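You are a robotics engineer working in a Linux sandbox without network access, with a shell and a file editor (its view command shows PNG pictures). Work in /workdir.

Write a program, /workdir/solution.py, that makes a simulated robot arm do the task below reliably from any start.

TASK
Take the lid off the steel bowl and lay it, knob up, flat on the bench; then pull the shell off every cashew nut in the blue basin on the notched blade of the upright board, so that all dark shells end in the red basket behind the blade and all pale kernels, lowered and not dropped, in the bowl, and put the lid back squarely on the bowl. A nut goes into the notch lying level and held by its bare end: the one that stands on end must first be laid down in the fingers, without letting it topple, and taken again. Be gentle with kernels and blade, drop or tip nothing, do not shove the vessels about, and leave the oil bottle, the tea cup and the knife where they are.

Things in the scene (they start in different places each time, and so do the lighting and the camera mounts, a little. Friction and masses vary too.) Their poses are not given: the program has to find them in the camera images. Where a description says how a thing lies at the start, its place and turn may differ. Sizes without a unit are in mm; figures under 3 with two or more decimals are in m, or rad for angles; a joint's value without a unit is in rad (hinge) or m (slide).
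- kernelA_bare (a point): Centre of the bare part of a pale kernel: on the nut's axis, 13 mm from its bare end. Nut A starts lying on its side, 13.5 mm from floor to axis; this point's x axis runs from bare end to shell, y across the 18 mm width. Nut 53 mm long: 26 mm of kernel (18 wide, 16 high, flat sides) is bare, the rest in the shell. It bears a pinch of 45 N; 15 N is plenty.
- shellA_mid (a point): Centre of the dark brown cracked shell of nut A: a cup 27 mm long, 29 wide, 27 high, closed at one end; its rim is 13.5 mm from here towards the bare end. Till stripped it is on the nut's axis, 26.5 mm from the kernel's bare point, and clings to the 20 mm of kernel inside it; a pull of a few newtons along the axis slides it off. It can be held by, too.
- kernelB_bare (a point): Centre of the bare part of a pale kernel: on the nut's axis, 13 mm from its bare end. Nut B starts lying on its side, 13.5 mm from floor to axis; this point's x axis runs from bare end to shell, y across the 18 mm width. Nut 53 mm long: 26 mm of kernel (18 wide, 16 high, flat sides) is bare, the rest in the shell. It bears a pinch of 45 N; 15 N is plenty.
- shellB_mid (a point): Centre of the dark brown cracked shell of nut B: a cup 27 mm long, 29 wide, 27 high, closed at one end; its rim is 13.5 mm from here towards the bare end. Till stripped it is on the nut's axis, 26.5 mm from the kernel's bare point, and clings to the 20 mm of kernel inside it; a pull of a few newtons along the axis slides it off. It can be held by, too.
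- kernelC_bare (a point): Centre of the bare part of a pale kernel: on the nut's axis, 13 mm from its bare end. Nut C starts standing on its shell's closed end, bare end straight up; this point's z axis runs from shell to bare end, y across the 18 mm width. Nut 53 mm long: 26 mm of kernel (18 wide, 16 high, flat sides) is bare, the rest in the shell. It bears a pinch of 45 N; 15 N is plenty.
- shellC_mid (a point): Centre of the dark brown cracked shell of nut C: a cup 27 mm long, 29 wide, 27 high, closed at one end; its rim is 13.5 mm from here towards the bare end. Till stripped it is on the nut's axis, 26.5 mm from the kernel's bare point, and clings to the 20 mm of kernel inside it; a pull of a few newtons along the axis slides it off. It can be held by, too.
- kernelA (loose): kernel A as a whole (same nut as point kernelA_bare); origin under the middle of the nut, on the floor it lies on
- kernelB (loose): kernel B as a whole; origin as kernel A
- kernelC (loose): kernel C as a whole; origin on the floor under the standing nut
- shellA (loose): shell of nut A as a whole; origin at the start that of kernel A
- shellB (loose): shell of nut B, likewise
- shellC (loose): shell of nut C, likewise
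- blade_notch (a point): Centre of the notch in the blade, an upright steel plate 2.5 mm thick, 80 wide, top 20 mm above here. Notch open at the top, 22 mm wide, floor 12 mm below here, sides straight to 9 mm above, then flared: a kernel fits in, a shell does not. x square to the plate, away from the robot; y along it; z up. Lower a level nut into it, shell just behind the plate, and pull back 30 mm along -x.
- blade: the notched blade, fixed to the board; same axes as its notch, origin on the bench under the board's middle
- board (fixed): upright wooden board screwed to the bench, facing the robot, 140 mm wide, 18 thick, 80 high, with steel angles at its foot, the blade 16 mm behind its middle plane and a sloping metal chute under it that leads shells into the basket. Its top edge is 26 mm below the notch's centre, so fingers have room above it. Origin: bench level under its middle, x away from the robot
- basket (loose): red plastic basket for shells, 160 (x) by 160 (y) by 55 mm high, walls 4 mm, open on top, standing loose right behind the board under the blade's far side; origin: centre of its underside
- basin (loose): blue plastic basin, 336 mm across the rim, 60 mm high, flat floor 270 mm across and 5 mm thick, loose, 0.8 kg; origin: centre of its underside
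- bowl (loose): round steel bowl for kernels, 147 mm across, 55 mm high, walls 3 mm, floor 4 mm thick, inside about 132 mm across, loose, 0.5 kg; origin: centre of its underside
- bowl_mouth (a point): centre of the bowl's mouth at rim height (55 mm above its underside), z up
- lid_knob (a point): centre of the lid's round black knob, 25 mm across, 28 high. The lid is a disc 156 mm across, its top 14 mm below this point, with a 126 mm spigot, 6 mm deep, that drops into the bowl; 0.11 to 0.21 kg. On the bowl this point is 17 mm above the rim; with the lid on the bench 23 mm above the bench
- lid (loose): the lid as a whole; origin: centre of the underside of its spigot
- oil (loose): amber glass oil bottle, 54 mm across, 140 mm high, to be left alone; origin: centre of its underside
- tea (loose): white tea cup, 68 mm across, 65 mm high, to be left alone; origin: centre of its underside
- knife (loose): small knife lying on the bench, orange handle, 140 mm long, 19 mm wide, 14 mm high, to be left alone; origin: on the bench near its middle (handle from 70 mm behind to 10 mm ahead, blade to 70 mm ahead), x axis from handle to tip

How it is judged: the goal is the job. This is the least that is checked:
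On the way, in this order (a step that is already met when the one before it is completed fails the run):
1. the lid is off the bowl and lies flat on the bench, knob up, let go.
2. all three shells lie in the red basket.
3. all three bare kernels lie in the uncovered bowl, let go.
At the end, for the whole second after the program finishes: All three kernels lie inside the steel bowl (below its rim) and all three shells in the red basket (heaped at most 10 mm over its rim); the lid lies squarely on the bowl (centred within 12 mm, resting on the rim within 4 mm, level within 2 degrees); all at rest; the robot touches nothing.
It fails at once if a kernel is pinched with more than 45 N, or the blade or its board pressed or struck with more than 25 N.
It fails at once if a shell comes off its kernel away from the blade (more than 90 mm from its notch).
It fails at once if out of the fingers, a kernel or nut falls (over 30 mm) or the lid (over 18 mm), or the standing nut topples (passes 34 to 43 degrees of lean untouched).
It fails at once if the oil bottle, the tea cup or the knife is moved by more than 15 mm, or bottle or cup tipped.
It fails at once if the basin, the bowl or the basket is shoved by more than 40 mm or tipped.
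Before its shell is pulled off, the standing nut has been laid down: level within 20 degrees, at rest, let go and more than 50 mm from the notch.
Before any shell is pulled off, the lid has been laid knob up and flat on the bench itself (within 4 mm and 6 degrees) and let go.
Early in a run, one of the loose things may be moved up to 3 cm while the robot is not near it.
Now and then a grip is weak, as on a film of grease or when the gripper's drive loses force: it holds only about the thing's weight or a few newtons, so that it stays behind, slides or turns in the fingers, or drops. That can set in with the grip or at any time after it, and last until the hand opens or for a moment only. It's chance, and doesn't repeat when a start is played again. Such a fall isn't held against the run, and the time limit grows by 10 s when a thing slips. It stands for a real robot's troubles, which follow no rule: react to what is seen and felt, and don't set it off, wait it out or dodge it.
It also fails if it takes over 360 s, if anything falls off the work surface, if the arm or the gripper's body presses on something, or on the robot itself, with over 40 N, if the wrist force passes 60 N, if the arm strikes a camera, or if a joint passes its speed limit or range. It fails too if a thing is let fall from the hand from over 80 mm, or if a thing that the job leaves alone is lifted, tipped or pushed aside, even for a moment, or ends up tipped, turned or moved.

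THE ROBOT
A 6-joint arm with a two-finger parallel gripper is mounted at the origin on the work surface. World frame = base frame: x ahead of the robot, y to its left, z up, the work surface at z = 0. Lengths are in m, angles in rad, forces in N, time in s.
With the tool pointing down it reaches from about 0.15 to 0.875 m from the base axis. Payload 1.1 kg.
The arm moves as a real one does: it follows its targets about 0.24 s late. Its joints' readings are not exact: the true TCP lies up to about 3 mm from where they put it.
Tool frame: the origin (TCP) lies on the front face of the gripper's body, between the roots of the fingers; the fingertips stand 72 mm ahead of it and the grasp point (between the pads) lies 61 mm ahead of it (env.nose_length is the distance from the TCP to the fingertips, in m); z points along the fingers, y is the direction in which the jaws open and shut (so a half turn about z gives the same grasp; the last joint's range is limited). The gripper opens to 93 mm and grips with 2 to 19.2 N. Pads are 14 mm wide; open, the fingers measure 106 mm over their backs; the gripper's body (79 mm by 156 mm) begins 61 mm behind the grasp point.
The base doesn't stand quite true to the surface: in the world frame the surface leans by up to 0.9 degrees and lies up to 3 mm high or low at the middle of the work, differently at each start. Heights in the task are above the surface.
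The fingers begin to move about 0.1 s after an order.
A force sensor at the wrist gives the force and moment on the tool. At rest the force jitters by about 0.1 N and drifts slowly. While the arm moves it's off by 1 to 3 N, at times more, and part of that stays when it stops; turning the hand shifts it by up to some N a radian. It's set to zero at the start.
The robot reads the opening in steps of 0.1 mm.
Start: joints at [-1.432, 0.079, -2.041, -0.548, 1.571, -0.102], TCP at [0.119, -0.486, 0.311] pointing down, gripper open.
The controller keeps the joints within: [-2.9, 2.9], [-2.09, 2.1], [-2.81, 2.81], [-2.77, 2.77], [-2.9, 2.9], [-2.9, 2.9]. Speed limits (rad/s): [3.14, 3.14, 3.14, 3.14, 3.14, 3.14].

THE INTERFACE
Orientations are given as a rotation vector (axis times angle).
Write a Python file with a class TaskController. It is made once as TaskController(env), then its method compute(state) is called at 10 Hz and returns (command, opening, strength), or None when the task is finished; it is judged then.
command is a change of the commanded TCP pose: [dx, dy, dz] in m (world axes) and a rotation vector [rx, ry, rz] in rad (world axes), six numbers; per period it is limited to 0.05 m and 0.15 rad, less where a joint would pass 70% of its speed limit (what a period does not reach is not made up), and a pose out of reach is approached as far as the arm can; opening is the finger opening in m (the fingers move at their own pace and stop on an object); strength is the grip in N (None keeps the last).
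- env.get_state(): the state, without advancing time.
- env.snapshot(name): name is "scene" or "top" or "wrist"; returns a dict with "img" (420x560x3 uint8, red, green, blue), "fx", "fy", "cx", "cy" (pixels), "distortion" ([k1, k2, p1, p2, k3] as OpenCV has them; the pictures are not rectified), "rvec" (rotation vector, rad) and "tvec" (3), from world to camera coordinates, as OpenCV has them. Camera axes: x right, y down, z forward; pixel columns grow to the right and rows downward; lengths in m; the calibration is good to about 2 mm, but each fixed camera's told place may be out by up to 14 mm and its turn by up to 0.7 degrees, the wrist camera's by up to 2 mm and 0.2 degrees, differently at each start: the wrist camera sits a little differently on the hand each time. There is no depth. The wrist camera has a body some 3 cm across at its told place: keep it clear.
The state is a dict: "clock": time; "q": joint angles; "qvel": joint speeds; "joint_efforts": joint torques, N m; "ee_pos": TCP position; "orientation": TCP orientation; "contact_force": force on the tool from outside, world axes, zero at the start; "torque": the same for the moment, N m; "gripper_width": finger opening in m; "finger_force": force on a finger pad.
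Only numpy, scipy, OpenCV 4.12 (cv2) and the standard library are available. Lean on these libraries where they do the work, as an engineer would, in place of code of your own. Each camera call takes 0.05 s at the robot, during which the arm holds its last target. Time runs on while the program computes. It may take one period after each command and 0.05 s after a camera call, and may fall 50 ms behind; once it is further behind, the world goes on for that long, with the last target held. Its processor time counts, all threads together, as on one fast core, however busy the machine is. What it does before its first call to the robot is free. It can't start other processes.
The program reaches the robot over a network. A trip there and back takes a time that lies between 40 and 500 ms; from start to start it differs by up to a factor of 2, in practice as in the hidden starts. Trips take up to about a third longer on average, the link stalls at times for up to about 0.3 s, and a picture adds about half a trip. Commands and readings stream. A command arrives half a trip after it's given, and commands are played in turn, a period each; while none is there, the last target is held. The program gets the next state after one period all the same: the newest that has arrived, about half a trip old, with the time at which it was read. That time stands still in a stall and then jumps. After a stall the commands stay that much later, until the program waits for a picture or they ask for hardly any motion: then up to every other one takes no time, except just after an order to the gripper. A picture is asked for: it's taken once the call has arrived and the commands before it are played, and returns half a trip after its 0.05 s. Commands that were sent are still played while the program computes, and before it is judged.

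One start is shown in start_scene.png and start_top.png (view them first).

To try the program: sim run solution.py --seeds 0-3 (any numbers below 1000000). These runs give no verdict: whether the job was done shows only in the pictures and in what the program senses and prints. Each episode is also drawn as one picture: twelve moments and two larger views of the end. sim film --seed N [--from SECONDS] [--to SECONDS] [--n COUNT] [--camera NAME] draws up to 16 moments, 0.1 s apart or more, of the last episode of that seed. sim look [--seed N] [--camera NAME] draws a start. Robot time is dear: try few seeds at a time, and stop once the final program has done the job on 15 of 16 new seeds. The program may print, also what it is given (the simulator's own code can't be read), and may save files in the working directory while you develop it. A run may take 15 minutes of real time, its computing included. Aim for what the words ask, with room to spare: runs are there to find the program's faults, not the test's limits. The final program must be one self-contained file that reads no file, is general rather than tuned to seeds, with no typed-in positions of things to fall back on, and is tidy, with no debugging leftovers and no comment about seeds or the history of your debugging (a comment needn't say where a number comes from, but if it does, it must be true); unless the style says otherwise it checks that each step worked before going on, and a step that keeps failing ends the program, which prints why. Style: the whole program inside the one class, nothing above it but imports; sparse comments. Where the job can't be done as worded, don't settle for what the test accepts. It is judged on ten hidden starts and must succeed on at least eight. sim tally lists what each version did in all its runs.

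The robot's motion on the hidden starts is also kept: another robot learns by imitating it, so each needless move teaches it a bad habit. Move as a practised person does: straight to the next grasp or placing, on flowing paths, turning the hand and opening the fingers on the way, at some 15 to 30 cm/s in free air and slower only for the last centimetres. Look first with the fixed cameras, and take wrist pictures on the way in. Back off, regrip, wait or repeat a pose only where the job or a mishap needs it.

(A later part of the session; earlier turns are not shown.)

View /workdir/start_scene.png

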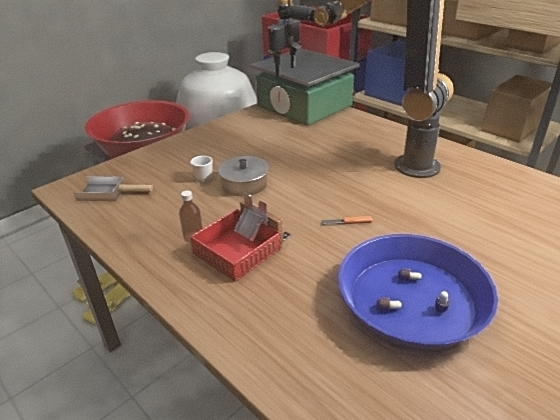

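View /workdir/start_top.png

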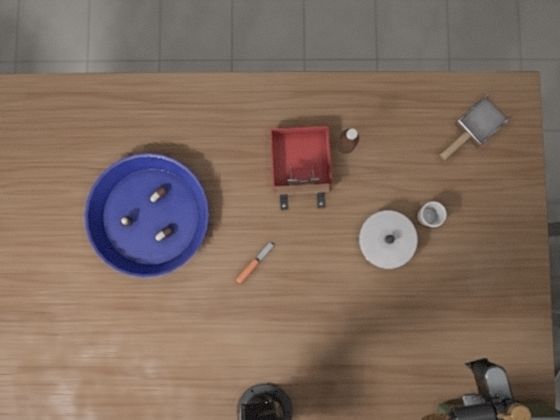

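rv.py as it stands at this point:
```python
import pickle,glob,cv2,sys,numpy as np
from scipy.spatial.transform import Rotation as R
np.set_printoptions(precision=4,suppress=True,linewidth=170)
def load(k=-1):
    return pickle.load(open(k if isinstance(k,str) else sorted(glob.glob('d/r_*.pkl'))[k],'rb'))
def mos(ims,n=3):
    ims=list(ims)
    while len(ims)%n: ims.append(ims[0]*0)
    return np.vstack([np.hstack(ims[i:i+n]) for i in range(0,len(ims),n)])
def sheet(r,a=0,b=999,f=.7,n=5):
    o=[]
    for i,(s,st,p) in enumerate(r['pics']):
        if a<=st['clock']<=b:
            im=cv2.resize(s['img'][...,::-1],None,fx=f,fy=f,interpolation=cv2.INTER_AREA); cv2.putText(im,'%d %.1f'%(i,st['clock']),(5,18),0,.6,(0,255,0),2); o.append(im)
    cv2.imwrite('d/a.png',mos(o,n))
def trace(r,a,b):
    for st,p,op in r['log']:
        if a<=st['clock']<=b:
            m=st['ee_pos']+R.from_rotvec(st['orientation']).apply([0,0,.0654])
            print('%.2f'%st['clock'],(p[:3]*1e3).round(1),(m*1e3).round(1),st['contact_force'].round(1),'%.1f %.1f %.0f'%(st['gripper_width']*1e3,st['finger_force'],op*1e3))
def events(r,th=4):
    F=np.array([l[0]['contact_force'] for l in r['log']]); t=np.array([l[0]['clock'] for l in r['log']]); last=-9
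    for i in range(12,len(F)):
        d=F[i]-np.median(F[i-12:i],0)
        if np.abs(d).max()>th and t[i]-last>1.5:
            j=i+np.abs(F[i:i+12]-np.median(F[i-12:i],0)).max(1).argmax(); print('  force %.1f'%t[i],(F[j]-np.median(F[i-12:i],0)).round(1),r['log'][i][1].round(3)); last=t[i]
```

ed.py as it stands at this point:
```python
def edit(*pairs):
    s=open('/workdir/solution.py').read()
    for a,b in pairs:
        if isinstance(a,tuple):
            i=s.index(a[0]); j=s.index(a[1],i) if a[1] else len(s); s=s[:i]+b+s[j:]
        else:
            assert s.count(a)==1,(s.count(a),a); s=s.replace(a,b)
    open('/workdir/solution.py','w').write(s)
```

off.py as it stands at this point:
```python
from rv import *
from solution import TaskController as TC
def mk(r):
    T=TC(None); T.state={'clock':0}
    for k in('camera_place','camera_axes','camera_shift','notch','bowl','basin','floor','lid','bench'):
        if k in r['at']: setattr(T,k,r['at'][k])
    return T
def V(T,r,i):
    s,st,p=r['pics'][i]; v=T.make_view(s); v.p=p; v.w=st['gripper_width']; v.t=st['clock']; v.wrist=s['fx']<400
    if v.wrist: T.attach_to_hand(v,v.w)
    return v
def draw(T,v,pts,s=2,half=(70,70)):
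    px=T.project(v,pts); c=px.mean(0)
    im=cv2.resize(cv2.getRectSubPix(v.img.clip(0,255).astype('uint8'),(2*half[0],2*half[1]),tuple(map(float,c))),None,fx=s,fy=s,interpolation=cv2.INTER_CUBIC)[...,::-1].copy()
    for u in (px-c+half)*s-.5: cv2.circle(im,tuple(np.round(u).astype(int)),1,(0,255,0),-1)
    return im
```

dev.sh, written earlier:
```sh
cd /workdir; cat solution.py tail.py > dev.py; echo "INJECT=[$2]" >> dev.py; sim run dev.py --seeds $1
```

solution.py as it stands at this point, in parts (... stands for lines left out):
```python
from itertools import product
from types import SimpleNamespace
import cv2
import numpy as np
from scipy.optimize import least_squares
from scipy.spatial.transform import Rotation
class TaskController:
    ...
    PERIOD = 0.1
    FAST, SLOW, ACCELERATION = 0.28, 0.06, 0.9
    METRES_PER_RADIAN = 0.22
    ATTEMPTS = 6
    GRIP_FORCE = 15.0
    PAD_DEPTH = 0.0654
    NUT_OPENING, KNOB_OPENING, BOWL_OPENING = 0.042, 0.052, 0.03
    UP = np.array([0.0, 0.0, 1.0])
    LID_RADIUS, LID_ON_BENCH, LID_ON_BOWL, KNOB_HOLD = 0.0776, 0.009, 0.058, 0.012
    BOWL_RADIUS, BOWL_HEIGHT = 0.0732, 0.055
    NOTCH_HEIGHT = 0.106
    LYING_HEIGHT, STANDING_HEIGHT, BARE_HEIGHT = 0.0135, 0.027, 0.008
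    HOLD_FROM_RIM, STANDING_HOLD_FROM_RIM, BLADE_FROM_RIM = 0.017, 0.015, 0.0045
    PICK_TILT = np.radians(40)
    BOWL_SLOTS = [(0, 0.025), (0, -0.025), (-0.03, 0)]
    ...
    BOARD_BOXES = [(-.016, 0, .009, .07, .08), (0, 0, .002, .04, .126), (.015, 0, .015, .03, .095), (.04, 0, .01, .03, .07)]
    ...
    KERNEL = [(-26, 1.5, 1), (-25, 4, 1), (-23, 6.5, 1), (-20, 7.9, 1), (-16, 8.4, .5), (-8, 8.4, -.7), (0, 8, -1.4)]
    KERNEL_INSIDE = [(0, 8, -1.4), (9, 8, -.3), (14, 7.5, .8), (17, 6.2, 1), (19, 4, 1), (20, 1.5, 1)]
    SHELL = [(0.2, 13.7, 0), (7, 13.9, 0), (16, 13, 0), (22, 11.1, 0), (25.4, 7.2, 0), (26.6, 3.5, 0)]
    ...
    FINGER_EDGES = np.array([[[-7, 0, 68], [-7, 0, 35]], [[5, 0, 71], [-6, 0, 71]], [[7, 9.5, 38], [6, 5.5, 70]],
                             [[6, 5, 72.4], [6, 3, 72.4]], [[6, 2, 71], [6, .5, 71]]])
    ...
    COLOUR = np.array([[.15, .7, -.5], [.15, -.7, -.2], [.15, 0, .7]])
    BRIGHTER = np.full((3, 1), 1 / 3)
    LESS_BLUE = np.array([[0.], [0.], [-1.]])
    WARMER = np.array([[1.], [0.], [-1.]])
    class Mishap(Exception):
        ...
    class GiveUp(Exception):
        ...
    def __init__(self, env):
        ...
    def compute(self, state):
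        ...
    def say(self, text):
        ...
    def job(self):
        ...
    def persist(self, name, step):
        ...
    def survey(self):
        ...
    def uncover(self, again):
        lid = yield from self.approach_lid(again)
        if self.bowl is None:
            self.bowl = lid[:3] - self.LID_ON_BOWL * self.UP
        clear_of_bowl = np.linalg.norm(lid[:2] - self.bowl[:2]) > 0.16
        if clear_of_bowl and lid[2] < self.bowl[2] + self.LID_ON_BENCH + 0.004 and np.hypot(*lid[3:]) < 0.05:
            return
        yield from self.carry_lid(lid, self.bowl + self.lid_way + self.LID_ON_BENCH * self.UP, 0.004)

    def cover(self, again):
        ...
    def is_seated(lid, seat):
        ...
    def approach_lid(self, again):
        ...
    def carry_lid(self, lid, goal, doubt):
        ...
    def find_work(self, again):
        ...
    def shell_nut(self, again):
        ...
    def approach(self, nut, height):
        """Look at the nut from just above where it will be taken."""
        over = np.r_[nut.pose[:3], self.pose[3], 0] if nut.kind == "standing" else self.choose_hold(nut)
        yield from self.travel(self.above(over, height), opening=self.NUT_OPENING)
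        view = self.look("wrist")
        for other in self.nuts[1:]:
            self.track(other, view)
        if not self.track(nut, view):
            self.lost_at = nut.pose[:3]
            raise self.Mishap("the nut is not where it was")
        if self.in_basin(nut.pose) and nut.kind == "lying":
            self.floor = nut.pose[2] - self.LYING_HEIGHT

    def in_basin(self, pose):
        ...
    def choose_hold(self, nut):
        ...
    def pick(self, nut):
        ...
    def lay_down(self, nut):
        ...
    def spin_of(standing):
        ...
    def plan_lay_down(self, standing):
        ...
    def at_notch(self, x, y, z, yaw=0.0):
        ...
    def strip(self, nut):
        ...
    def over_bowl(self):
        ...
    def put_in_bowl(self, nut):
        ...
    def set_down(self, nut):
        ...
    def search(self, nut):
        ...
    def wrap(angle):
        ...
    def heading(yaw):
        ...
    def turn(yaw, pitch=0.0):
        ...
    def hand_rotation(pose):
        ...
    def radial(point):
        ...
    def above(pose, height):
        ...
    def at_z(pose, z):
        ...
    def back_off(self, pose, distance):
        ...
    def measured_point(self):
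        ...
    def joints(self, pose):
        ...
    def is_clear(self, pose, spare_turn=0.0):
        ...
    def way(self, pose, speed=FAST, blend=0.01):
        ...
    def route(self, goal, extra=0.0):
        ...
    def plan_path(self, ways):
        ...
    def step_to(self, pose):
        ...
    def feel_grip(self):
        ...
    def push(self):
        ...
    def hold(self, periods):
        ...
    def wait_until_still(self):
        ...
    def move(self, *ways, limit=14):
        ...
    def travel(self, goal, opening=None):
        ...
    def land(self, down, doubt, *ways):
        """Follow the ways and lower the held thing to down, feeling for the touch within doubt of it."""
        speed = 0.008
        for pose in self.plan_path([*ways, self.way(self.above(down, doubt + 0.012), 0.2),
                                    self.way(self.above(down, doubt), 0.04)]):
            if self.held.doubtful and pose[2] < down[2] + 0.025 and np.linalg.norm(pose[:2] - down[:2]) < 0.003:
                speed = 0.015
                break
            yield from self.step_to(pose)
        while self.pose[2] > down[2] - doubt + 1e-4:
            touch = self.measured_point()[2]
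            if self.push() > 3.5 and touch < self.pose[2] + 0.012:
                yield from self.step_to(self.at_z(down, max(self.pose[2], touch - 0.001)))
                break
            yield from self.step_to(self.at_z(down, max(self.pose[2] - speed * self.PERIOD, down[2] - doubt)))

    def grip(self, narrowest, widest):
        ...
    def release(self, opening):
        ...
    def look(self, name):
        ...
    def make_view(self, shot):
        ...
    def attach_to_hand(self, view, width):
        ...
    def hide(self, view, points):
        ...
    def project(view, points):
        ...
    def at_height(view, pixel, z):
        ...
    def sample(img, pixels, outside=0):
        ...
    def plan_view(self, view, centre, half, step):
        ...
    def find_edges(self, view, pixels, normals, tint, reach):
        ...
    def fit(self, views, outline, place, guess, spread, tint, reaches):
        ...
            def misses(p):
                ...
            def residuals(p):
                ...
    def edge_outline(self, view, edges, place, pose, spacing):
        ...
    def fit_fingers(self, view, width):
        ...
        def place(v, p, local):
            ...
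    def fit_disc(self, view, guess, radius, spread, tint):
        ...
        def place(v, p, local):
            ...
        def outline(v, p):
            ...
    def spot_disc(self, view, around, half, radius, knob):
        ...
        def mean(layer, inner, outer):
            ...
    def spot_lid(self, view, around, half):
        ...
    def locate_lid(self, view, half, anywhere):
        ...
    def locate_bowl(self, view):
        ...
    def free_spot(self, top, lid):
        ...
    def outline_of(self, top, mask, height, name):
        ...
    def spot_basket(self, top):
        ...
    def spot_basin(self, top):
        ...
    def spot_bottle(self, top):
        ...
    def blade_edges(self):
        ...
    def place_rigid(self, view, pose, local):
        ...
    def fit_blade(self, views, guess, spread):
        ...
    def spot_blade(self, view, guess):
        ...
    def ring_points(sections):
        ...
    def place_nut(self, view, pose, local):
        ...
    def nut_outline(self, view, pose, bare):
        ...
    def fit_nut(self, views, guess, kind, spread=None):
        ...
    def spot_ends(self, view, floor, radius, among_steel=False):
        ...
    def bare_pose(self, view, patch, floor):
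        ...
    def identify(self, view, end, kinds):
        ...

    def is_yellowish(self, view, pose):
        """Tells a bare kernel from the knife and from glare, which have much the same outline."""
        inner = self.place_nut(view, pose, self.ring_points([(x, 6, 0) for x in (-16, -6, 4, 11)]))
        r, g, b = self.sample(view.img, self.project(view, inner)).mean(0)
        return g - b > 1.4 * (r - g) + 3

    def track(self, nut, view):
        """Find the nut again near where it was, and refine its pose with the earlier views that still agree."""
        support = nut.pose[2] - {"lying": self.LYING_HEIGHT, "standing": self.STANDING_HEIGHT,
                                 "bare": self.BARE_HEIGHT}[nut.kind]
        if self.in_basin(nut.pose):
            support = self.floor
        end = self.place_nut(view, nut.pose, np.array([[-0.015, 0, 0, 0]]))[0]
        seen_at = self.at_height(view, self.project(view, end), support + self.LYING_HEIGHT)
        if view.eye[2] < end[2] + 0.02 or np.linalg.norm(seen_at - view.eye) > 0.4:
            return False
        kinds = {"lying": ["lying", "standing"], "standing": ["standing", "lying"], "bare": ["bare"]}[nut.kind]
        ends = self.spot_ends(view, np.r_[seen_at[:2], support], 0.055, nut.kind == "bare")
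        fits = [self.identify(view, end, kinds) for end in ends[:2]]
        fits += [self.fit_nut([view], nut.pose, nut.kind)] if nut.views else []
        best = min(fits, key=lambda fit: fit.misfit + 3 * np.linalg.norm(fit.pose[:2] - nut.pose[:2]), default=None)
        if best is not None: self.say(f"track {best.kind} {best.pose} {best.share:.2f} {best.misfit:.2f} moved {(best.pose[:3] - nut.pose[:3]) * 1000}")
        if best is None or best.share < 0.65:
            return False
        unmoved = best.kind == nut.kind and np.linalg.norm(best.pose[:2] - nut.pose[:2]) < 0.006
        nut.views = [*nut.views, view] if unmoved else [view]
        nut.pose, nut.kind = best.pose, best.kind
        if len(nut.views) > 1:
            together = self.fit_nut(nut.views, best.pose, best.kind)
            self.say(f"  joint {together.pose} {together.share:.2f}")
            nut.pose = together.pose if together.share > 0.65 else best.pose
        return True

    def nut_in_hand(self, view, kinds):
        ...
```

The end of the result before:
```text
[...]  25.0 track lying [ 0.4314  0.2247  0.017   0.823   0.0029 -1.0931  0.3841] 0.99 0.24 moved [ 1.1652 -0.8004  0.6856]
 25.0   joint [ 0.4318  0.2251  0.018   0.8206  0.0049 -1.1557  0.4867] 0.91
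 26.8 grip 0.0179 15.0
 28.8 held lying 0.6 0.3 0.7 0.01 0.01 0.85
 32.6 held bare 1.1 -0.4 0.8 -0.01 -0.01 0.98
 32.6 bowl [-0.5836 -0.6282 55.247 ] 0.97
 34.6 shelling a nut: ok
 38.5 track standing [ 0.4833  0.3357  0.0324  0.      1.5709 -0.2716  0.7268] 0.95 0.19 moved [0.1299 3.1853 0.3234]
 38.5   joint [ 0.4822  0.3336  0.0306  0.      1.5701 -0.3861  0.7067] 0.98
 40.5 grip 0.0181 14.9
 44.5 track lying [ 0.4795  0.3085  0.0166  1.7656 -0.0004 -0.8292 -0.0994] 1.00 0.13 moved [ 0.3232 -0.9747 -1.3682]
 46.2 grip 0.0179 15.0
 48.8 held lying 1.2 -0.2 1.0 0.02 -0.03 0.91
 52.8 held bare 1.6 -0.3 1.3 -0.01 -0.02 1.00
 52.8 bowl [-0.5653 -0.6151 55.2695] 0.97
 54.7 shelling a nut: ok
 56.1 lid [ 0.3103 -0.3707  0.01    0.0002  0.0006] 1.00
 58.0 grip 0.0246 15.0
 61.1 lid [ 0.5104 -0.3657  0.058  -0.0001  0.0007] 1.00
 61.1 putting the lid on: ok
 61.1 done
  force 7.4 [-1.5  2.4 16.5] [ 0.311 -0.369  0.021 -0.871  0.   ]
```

```bash
cd /workdir; ls -t d/r_* | head -3; python3 -c "
from rv import *
trace(load('d/r_1799225650739.pkl'),6.2,8.2);print();trace(load('d/r_1799225651250.pkl'),6.2,7.8)"; sim tally | tail -8
```

```text
d/r_1799225656070.pkl
d/r_1799225651250.pkl
d/r_1799225650739.pkl
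6.22 [ 269.3 -332.3   20.8] [ 272.1 -333.1   63.1] [-1.4  1.3 -1.8] 24.6 15.0 0
6.33 [ 269.3 -332.3   20. ] [ 270.1 -332.6   46.3] [-1.1  0.8 -1.6] 24.6 15.0 0
6.42 [ 269.3 -332.3   19.2] [ 269.4 -332.2   37.1] [-0.5  1.1 -1.5] 24.6 15.0 0
6.53 [ 269.3 -332.3   18.4] [ 269.1 -332.2   30.4] [-0.8  1.  -1.8] 24.6 15.0 0
6.62 [ 269.3 -332.3   17.6] [ 268.9 -331.9   26.1] [-0.1  0.1 -0.9] 24.6 15.0 0
6.69 [ 269.3 -332.3   16.8] [ 268.8 -331.8   24.3] [-0.5  0.8 -1.9] 24.6 15.0 0
6.83 [ 269.3 -332.3   16. ] [ 268.6 -331.7   21.9] [-0.7  0.4 -1.8] 24.6 15.0 0
6.92 [ 269.3 -332.3   15.2] [ 268.5 -331.5   20.7] [-0.6  0.7 -1.7] 24.6 15.0 0
7.02 [ 269.3 -332.3   14.4] [ 268.7 -331.7   19.8] [-0.7  0.9 -1.4] 24.6 15.0 0
7.13 [ 269.3 -332.3   13.6] [ 268.7 -331.9   18.7] [-0.9  0.7 -1.5] 24.6 15.0 0
7.22 [ 269.3 -332.3   13.6] [ 269.  -332.2   18.2] [-1.3  1.4  3.4] 24.6 15.0 0
7.33 [ 269.3 -332.3   13.6] [ 269.5 -333.    18.2] [-1.7  2.8  8.6] 24.6 15.0 0
7.42 [ 269.3 -332.3   13.6] [ 269.9 -333.6   18.2] [-2.6  3.3 12.8] 24.6 15.0 52
7.53 [ 269.3 -332.3   13.6] [ 270.4 -334.3   18.1] [-3.4  4.4 17.1] 24.6 15.0 52
7.62 [ 269.3 -332.3   13.6] [ 270.6 -334.7   18.1] [-3.1  4.9 18.8] 24.7 15.0 52
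7.73 [ 269.3 -332.3   13.6] [ 270.5 -334.6   17.7] [ 1.3 -0.3  0.4] 25.7 0.0 52
7.81 [ 269.3 -332.3   17.9] [ 269.7 -333.5   15.9] [-0.5  0.6  0.3] 40.8 0.0 52
7.89 [ 269.3 -332.3   30.9] [ 269.5 -333.1   15.2] [-0.5  0.9  0.1] 50.0 0.0 52
8.03 [ 269.3 -332.3   52.4] [ 269.2 -332.6   14.8] [-0.7  0.5  0.1] 51.9 0.0 52
8.13 [ 269.9 -331.5   76.5] [ 268.9 -332.1   14.5] [-0.8  1.1  0.4] 52.0 0.0 52

6.22 [ 333.6 -369.3   21.7] [ 336.3 -370.4   64.8] [-1.  -1.9 -2.8] 24.6 15.0 0
6.33 [ 333.6 -369.3   20.9] [ 334.6 -369.9   50.2] [ 0.7 -0.7 -3.9] 24.6 15.0 0
6.42 [ 333.6 -369.3   20.1] [ 333.8 -369.6   39.6] [-0.  -1.8 -2.5] 24.6 15.0 0
6.52 [ 333.6 -369.3   19.3] [ 333.6 -369.5   33. ] [ 0.4 -1.1 -2.3] 24.6 15.0 0
6.62 [ 333.6 -369.3   18.5] [ 333.4 -369.3   28.1] [ 0.4 -0.5 -2.2] 24.6 15.0 0
6.70 [ 333.6 -369.3   17.7] [ 333.3 -369.2   26. ] [ 0.5 -1.3 -1.6] 24.6 15.0 0
6.83 [ 333.6 -369.3   16.9] [ 333.2 -369.1   23.8] [-0.4 -0.9 -1.7] 24.6 15.0 0
6.92 [ 333.6 -369.3   22.4] [ 333.6 -369.5   23.4] [-0.5  0.   5.2] 24.6 15.0 0
7.03 [ 333.6 -369.3   22.4] [ 334.2 -370.3   23.3] [-0.9  0.9  9.5] 24.6 15.0 0
7.12 [ 333.6 -369.3   22.4] [ 334.6 -371.    23.3] [-1.4  1.2 12.3] 24.6 15.0 0
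7.22 [ 333.6 -369.3   22.4] [ 335.1 -371.6   23.3] [-1.5  1.2 15.4] 24.6 15.0 52
7.33 [ 333.6 -369.3   22.4] [ 335.4 -372.1   23.3] [-1.9  1.8 16.5] 24.6 15.0 52
7.43 [ 333.6 -369.3   22.4] [ 335.4 -372.    23.3] [ 1.2 -2.7  7.9] 24.6 15.0 52
7.51 [ 333.6 -369.3   22.4] [ 335.  -371.5   23.3] [ 0.8 -1.9  5.2] 24.6 15.0 52
7.62 [ 333.6 -369.3   26.5] [ 333.5 -369.5   22.1] [-0.2 -0.9  0.1] 40.8 0.0 52
7.72 [ 333.6 -369.3   38.8] [ 333.2 -369.    22.3] [-0.1 -1.2  0.1] 50.9 0.0 52
version 1, probe.py: 6 runs, on seeds 0-5; peak wrist force 0 N, highest fall 0 mm, largest shift of a thing to be left alone 0 mm
version 2, probe2.py: 5 runs, on seeds 0-4; peak wrist force 1 N, highest fall 0 mm, largest shift of a thing to be left alone 0 mm
version 3, dev.py: 1 runs, on seeds 0; peak wrist force 6 N, highest fall 32 mm, largest shift of a thing to be left alone 0 mm
version 4, dev.py: 6 runs, on seeds 1-6; peak wrist force 25 N, highest fall 37 mm, largest shift of a thing to be left alone 0 mm
version 5, dev.py: 3 runs, on seeds 7-8,10; peak wrist force 20 N, highest fall 37 mm, largest shift of a thing to be left alone 0 mm
The program as it stands hasn't run.
```

```bash
cd /workdir; python3 - <<'E'
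from ed import edit
edit(("speed = 0.008","speed = 0.005"),("self.LID_ON_BENCH * self.UP, 0.004)","(self.LID_ON_BENCH + 0.001) * self.UP, 0.0035)"),
("max(self.pose[2], touch - 0.001)","max(self.pose[2], touch)"),
("self.track(other, view)","self.track(other, view, least_share=0.8)"),("def track(self, nut, view):","def track(self, nut, view, least_share=0.65):"),("best.share < 0.65:","best.share < least_share:"))
E
cat >> tail.py <<'E'
far=lambda d:(lambda s:np.linalg.norm(s.pose[:2]-s.held.pose[:2])>d)
pull=lambda d:(lambda s:s.nuts and s.nuts[0].kind=='unsure' and np.linalg.norm(s.pose[:2]-s.notch[:2])>d)
E
sh dev.sh 11 "(1,far(.11)),(3,pull(.018))" > o.txt; cut -c1-150 o.txt | grep -v -e ' joint ' -e ' bowl '
```

```bash
cd /workdir; sh dev.sh 12 "(2,far(.2)),(4,pull(.16))" > o2.txt; cut -c1-150 o2.txt | grep -v -e ' joint ' -e ' bowl '
```

```text
seed 11: ran (40.6 s, 0.54 s of it while the program computed)
  peaks (forces smoothed over 0.04 s; joint_speed as a share of its limit): {'wrist_N': 37.02, 'joint_speed': 0.31}
  printed:
       2.6 s  lid [ 0.5233 -0.3692  0.0554 -0.0001  0.0007] 0.93
       4.4 s  grip 0.0246 15.0
       5.1 s  INJECT [ 0.4076 -0.3715  0.0974 -0.759   0.    ]
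       6.0 s  taking the lid off: it slipped out of the fingers
       8.0 s  lid [ 0.3331 -0.3642  0.0087 -0.0157  0.0245] 1.00
       8.0 s  taking the lid off: ok
      10.3 s  finding the blade and the nuts: ok
      13.0 s  track lying [ 0.4961  0.2866  0.0103 -2.8543  0.0011 -1.2092  0.1682] 0.97 0.27 moved [ 10.4823   1.1564 -10.1539]
      13.0 s  track standing [ 0.5865  0.2623  0.0312  0.      1.5701 -0.9405 -1.598 ] 0.88 0.28 moved [ 9.2896  5.6918 -2.8033]
      13.0 s  track lying [ 0.563   0.3703  0.0148  1.0453  0.001  -1.0902  0.0888] 0.91 0.31 moved [ 5.6341 -4.3056 -5.6326]
      14.7 s  grip 0.0178 15.0
      16.8 s  held lying -0.9 3.2 0.6 0.01 -0.02 0.91
      21.0 s  held bare 0.5 -0.1 0.4 -0.01 -0.05 0.93
      22.8 s  shelling a nut: ok
      27.4 s  track standing [ 0.5857  0.2606  0.028   0.      1.5699 -0.8472 -1.068 ] 0.97 0.18 moved [-0.8025 -1.6724 -3.1225]
      27.4 s  track lying [ 0.4968  0.2883  0.0137 -2.8311  0.0012 -1.2332  0.2781] 1.00 0.11 moved [0.723  1.7191 3.3582]
      29.3 s  grip 0.0190 13.7
      32.7 s  held lying 0.8 3.0 2.0 0.02 0.08 0.95
      34.3 s  INJECT [ 0.5752 -0.0281  0.1053  0.1456  0.    ]
      35.3 s  shelling a nut: it slipped out of the fingers
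      38.8 s  giving up: there is no room to lay the standing nut down
    d/r_1799225714252.pkl
seed 11 drawn, picture: /workdir/pics/film_23_11.png
1 run
```

```text
seed 12: ran (28.09 s, 1.03 s of it while the program computed)
  peaks (forces smoothed over 0.04 s; joint_speed as a share of its limit): {'wrist_N': 7.76, 'joint_speed': 0.25}
  printed:
       2.6 s  lid [ 0.5018 -0.3588  0.0593 -0.0005 -0.0002] 0.99
       4.4 s  grip 0.0246 15.0
       8.2 s  taking the lid off: ok
      10.6 s  finding the blade and the nuts: ok
      13.3 s  track standing [ 0.5542  0.3185  0.0325  0.      1.5708  0.7029 -0.8933] 0.91 0.25 moved [-1.5158  6.7876  0.1958]
      13.3 s  track lying [ 0.4574  0.2778  0.016   1.7509  0.0015 -0.9778  0.1881] 0.90 0.31 moved [-1.0447 -2.7888 -2.7467]
      15.1 s  grip 0.0179 15.0
      16.8 s  INJECT [0.5274 0.0683 0.1543 0.3599 0.    ]
      17.2 s  held lying 6.1 7.8 8.9 0.06 0.31 0.23
      17.2 s  shelling a nut: the nut lies askew in the fingers
      17.8 s  shelling a nut: it slipped out of the fingers
      26.2 s  giving up: the dropped nut is nowhere to be seen
    d/r_1799225737819.pkl
seed 12 drawn, picture: /workdir/pics/film_24_12.png
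1 run
```

```bash
cd /workdir; python3 -c "
from rv import *
r=load(-2); events(r,5); trace(r,4.9,6.5); trace(r,14.0,15.2); sheet(r,7,f=.7); import shutil; shutil.copy('d/a.png','d/b.png'); sheet(load(-1),16,f=.8,n=4)"
```

View /workdir/d/b.png

View /workdir/d/a.png

```text
  force 6.4 [-5.2  7.9 36.7] [ 0.323 -0.373  0.03  -0.857  0.   ]
  force 8.0 [  6.2  -6.1 -37. ] [ 0.338 -0.369  0.143 -0.825  0.   ]
  force 22.6 [-0.9  1.   5.1] [ 0.538 -0.349  0.01  -0.614  0.   ]
4.90 [ 461.2 -370.4   97.4] [ 521.4 -368.2   71.4] [ 0.6  0.7 -2.9] 24.6 15.0 0
5.00 [ 434.4 -371.    97.4] [ 520.7 -367.8   80.6] [ 1.9 -2.  -1.9] 24.6 15.0 0
5.10 [ 407.6 -371.5   97.4] [ 516.2 -368.    89.5] [ 0.5  0.5 -0.6] 24.6 15.0 0
5.20 [ 380.9 -372.1   97.4] [ 504.5 -368.4   94. ] [ 2.3  1.1 -2.3] 24.6 15.0 0
5.28 [ 355.2 -372.6   97.4] [ 489.9 -369.    95.7] [ 2.1 -0.6 -1.2] 24.6 15.0 0
5.40 [ 336.8 -372.9   96.9] [ 464.2 -369.9   96.9] [ 1.7  0.2 -0.8] 24.6 15.0 0
5.49 [ 326.9 -373.1   90.8] [ 442.1 -371.2   98.1] [ 2.4  0.4 -1.1] 32.3 15.0 0
5.58 [ 323.3 -373.2   77.5] [ 420.7 -371.9   98.5] [ 1.5 -0.8  0.6] 33.6 15.0 0
5.70 [ 323.3 -373.2   58. ] [ 388.3 -372.8   98.7] [-0.8 -2.7 -0.7] 34.0 15.0 0
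5.79 [ 323.3 -373.2   40. ] [ 366.8 -373.2   98.6] [-0.3 -1.3 -0.6] 34.0 15.0 0
5.86 [ 323.3 -373.2   30.2] [ 353.9 -373.4   97.7] [ 0.8 -1.3  1.8] 25.8 15.0 0
6.00 [ 323.3 -373.2   30.2] [ 335.7 -373.9   90.9] [ 0.7 -0.2 -0.6] 1.9 15.0 0
6.09 [ 323.3 -373.2   30.2] [ 329.9 -374.2   80.9] [ 0.2 -0.3  1.7] 0.5 0.0 0
6.17 [ 323.3 -373.2   30.2] [ 327.2 -374.1   69.7] [ 0.5 -0.2  0.2] 0.5 0.0 0
6.30 [ 323.3 -373.2   30.2] [ 324.6 -373.5   50. ] [ 0.8 -0.5 -1.1] 0.5 0.0 0
6.40 [ 323.3 -373.2   30.2] [ 323.9 -373.3   40.9] [-4.4  7.1 21.9] 0.5 12.5 0
6.49 [ 323.3 -373.2   30.2] [ 325.9 -376.3   40.8] [-4.   5.8 27.1] 0.5 13.9 0
14.05 [554.5 355.6  14.8] [552.  357.7  48.8] [0.2 3.3 1.1] 42.0 0.0 42
14.15 [554.5 355.6  14.8] [552.8 356.8  36. ] [ 0.8  2.3 -1.2] 42.0 0.0 42
14.24 [554.5 355.6  14.8] [553.3 356.4  27.4] [2.1 2.8 0.1] 42.0 0.0 0
14.34 [554.5 355.6  14.8] [553.5 356.2  21.3] [ 1.3  3.2 -0.8] 42.0 0.0 0
14.44 [554.5 355.6  14.8] [553.8 356.2  18.3] [ 1.4  2.9 -0. ] 42.0 0.0 0
14.55 [554.5 355.6  14.8] [554.  356.2  17. ] [1.6 2.1 0.2] 37.2 0.0 0
14.66 [554.5 355.6  14.8] [554.1 356.3  16.5] [1.4 2.6 0.9] 17.8 15.0 0
14.74 [554.2 356.4  19.1] [554.2 356.4  16.4] [1.4 2.7 1.1] 17.8 15.0 0
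14.86 [554.2 356.4  31.8] [554.2 356.4  16.3] [1.4 2.7 1.8] 17.8 15.0 0
14.95 [554.2 356.4  52. ] [554.2 356.4  16.1] [1.7 2.7 2. ] 17.8 15.0 0
15.04 [554.5 353.   71.5] [554.3 356.4  16.1] [1.5 2.4 2.1] 17.8 15.0 0
15.11 [555.1 343.   87.1] [554.  356.2  16.2] [2.1 2.8 0.8] 17.8 15.0 0
15.11 [556.3 325.2  99.3] [554.  356.2  16.2] [2.1 2.8 0.8] 17.8 15.0 0
```

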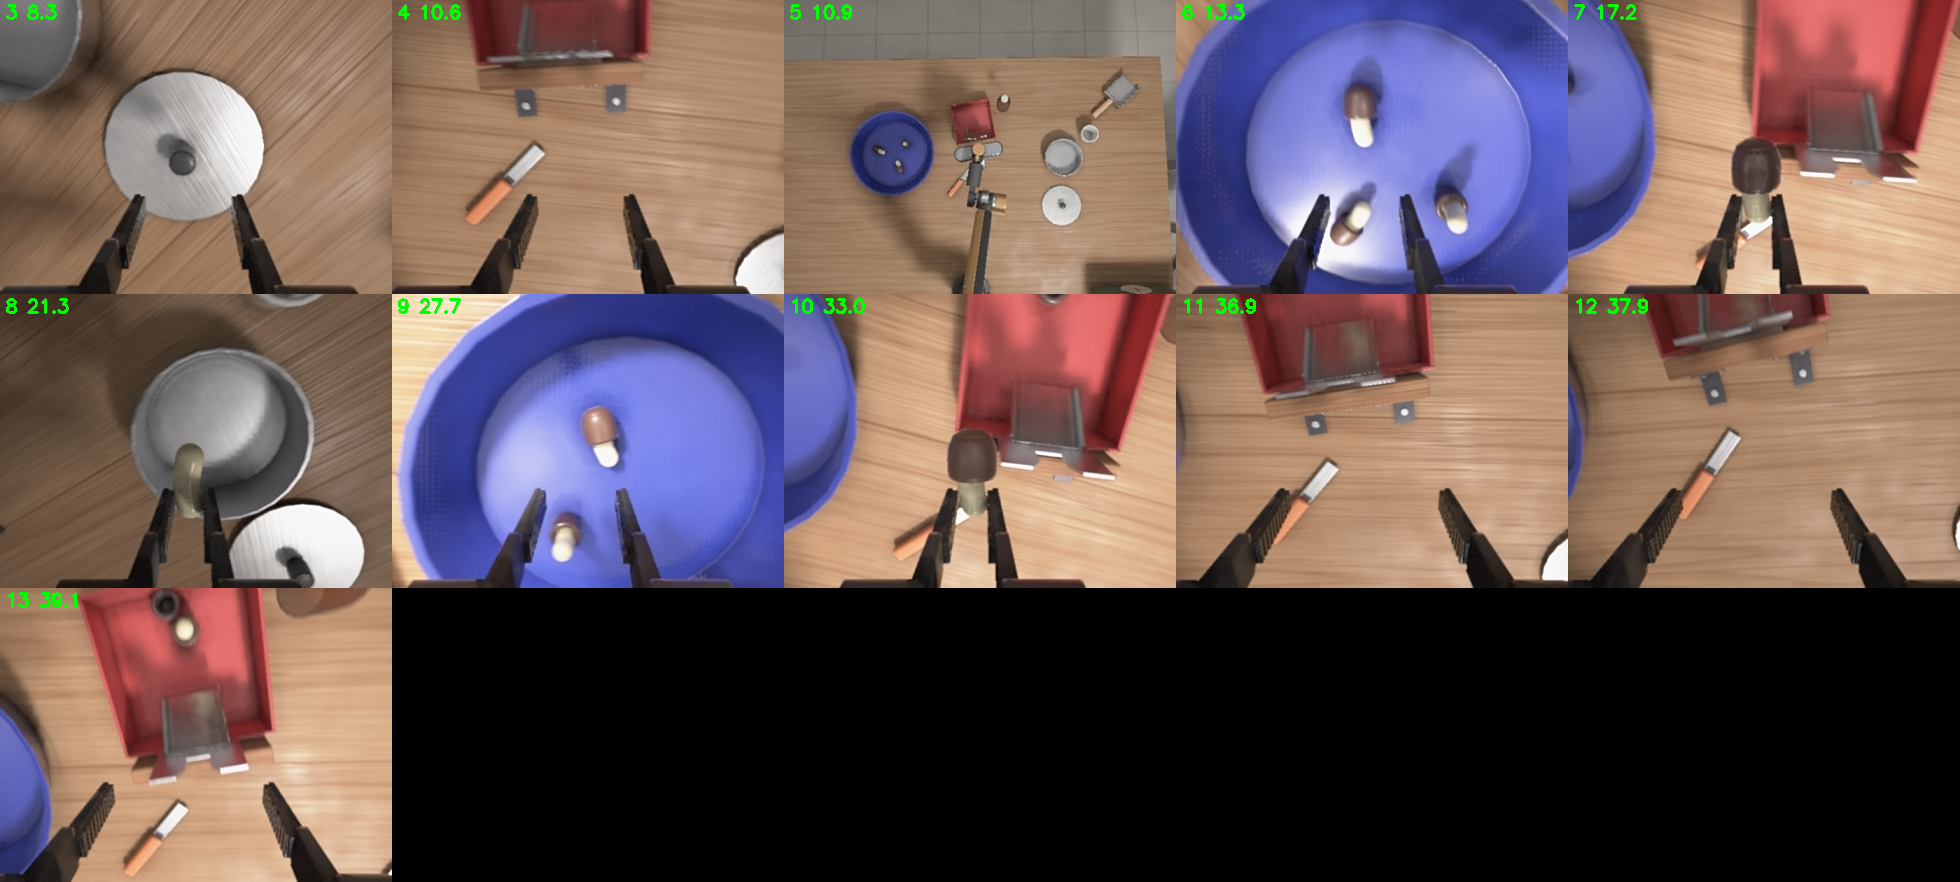

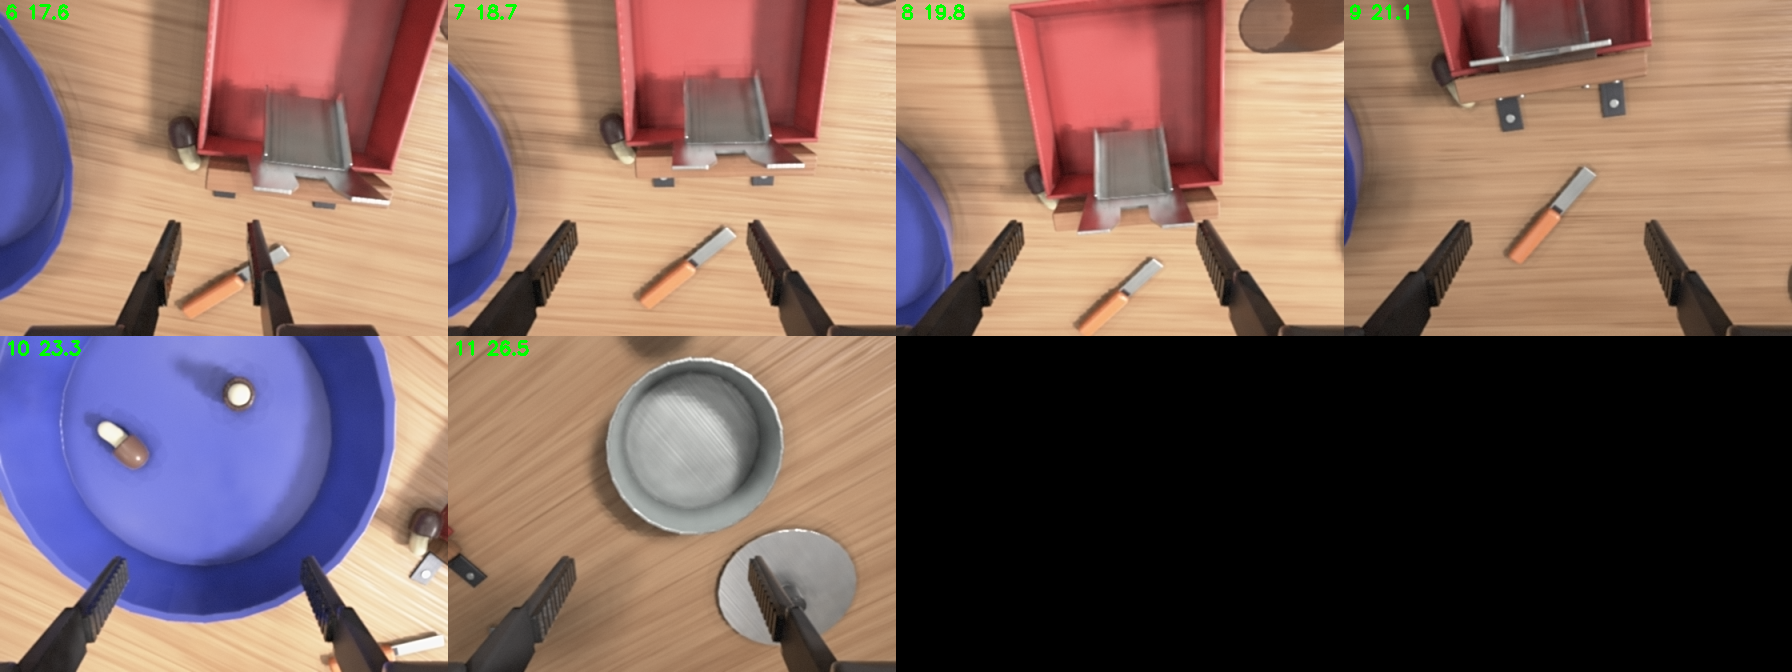

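```bash
cd /workdir; cat > t4.py <<'E'
from off import *
import sys
r=load(int(sys.argv[1]));T=mk(r);out=[]
for i in map(int,sys.argv[2:]):
    v=V(T,r,i); c=np.r_[v.p[:2],T.bench+.003]
    for e in T.spot_ends(v,c,.17):
        f=T.identify(v,e,['lying','standing']); print(i,e.place,round(float(e.score),2),round(float(e.shell),2),f.kind,f.pose[:4],round(f.share,2),round(f.misfit,2),f.seen)
        out.append(draw(T,v,T.place_nut(v,f.pose,T.nut_outline(v,f.pose,False)[0]),2.5,(45,45)))
cv2.imwrite('d/a.png',mos(out,8))
E
python3 t4.py -1 6 7 8 9
```

View /workdir/d/a.png

```text
6 [ 0.4428 -0.0343  0.0168] 0.7 0.68 lying [ 0.4556 -0.0194  0.0188  0.9247] 0.44 0.96 0.7866666666666666
6 [0.5248 0.0757 0.0168] 0.61 0.98 lying [0.536  0.085  0.0159 0.8829] 0.47 0.84 1.0
6 [ 0.5208 -0.0163  0.0168] 0.48 0.67 lying [ 0.5221 -0.0056  0.0178  1.4334] 0.46 0.93 1.0
6 [ 0.5388 -0.0623  0.0168] 0.48 0.88 lying [ 0.5374 -0.0767  0.0177 -1.6301] 0.59 0.79 1.0
6 [ 0.5228 -0.1163  0.0168] 0.32 0.91 standing [ 0.5361 -0.0943  0.0283  0.    ] 0.72 0.57 1.0
6 [ 0.5908 -0.0503  0.0168] 0.31 0.73 standing [ 0.5931 -0.0346  0.0307 -0.    ] 0.35 1.04 1.0
6 [ 0.5608 -0.0623  0.0168] 0.27 0.67 standing [ 0.5636 -0.0502  0.0313  0.    ] 0.38 1.04 1.0
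6 [ 0.5168 -0.0983  0.0168] 0.2 0.87 standing [ 0.5357 -0.0762  0.0293  0.    ] 0.55 0.87 1.0
7 [ 0.4422 -0.0343  0.0168] 0.63 0.44 lying [ 0.4331 -0.0218  0.0173  2.1416] 0.47 0.91 1.0
7 [0.5242 0.0757 0.0168] 0.6 0.98 lying [0.537  0.0828 0.0138 0.6573] 0.52 0.79 1.0
7 [ 0.5282 -0.0003  0.0168] 0.54 0.69 lying [0.5283 0.0102 0.0178 1.347 ] 0.48 0.89 1.0
7 [ 0.5382 -0.0543  0.0168] 0.48 0.67 lying [ 0.5384 -0.0661  0.0179 -1.5899] 0.63 0.7 1.0
7 [ 0.5442 -0.0363  0.0168] 0.27 0.53 lying [ 0.5348 -0.0287  0.0168  2.6925] 0.15 1.25 1.0
7 [ 0.5842 -0.0483  0.0168] 0.25 0.53 lying [ 0.5934 -0.0359  0.0168  0.7136] 0.27 1.15 1.0
7 [ 0.4082 -0.0043  0.0168] 0.25 0.92 lying [0.4002 0.0043 0.0163 2.4019] 0.6 0.92 1.0
7 [ 0.5282 -0.0983  0.0168] 0.22 0.58 standing [ 0.5395 -0.0849  0.0278 -0.    ] 0.52 0.89 1.0
8 [ 0.4425 -0.0345  0.0168] 0.63 0.45 lying [ 0.4343 -0.0224  0.0171  2.1335] 0.51 0.91 1.0
8 [0.5165 0.0115 0.0168] 0.52 0.82 lying [ 0.5153  0.0008  0.0172 -1.8105] 0.44 0.91 1.0
8 [ 0.5245 -0.0405  0.0168] 0.5 0.87 lying [ 0.5268 -0.0536  0.0174 -1.5132] 0.28 1.09 1.0
8 [0.5745 0.0215 0.0168] 0.48 0.43 lying [ 0.5861  0.0148  0.0169 -0.3144] 0.28 1.14 1.0
8 [0.5225 0.0755 0.0168] 0.41 0.97 lying [0.535  0.0871 0.0153 0.6794] 0.3 1.14 1.0
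8 [ 0.5705 -0.0425  0.0168] 0.24 0.52 lying [ 0.5771 -0.0373  0.0175  0.2089] 0.27 1.08 1.0
8 [0.5345 0.0155 0.0168] 0.23 0.64 standing [ 0.5526  0.0145  0.0304 -0.    ] 0.4 1.06 1.0
8 [ 0.5525 -0.0445  0.0168] 0.21 0.7 lying [ 0.5455 -0.0514  0.0165 -2.4167] 0.14 1.29 1.0
9 [ 0.4141 -0.0153  0.0168] 0.62 0.94 lying [ 0.4029 -0.0057  0.0145  2.3477] 0.49 1.03 1.0
9 [0.5621 0.0267 0.0168] 0.49 0.61 lying [ 0.5546  0.0127  0.0165 -2.1129] 0.2 1.24 1.0
9 [ 0.5641 -0.0393  0.0168] 0.34 0.6 lying [ 0.5546 -0.0264  0.0159  2.0357] 0.24 1.16 1.0
9 [0.5021 0.0327 0.0168] 0.31 0.39 standing [0.5082 0.0266 0.0317 0.    ] 0.36 0.99 1.0
9 [ 0.5121 -0.0673  0.0168] 0.31 0.39 standing [ 0.5151 -0.0619  0.0317 -0.    ] 0.4 1.0 1.0
9 [ 0.4461 -0.0453  0.0168] 0.25 0.39 lying [ 0.4405 -0.0334  0.0162  1.8832] 0.16 1.29 1.0
9 [0.5921 0.0307 0.0168] 0.24 0.29 lying [ 0.5806  0.0235  0.0156 -2.7992] 0.29 1.17 0.8571428571428571
```

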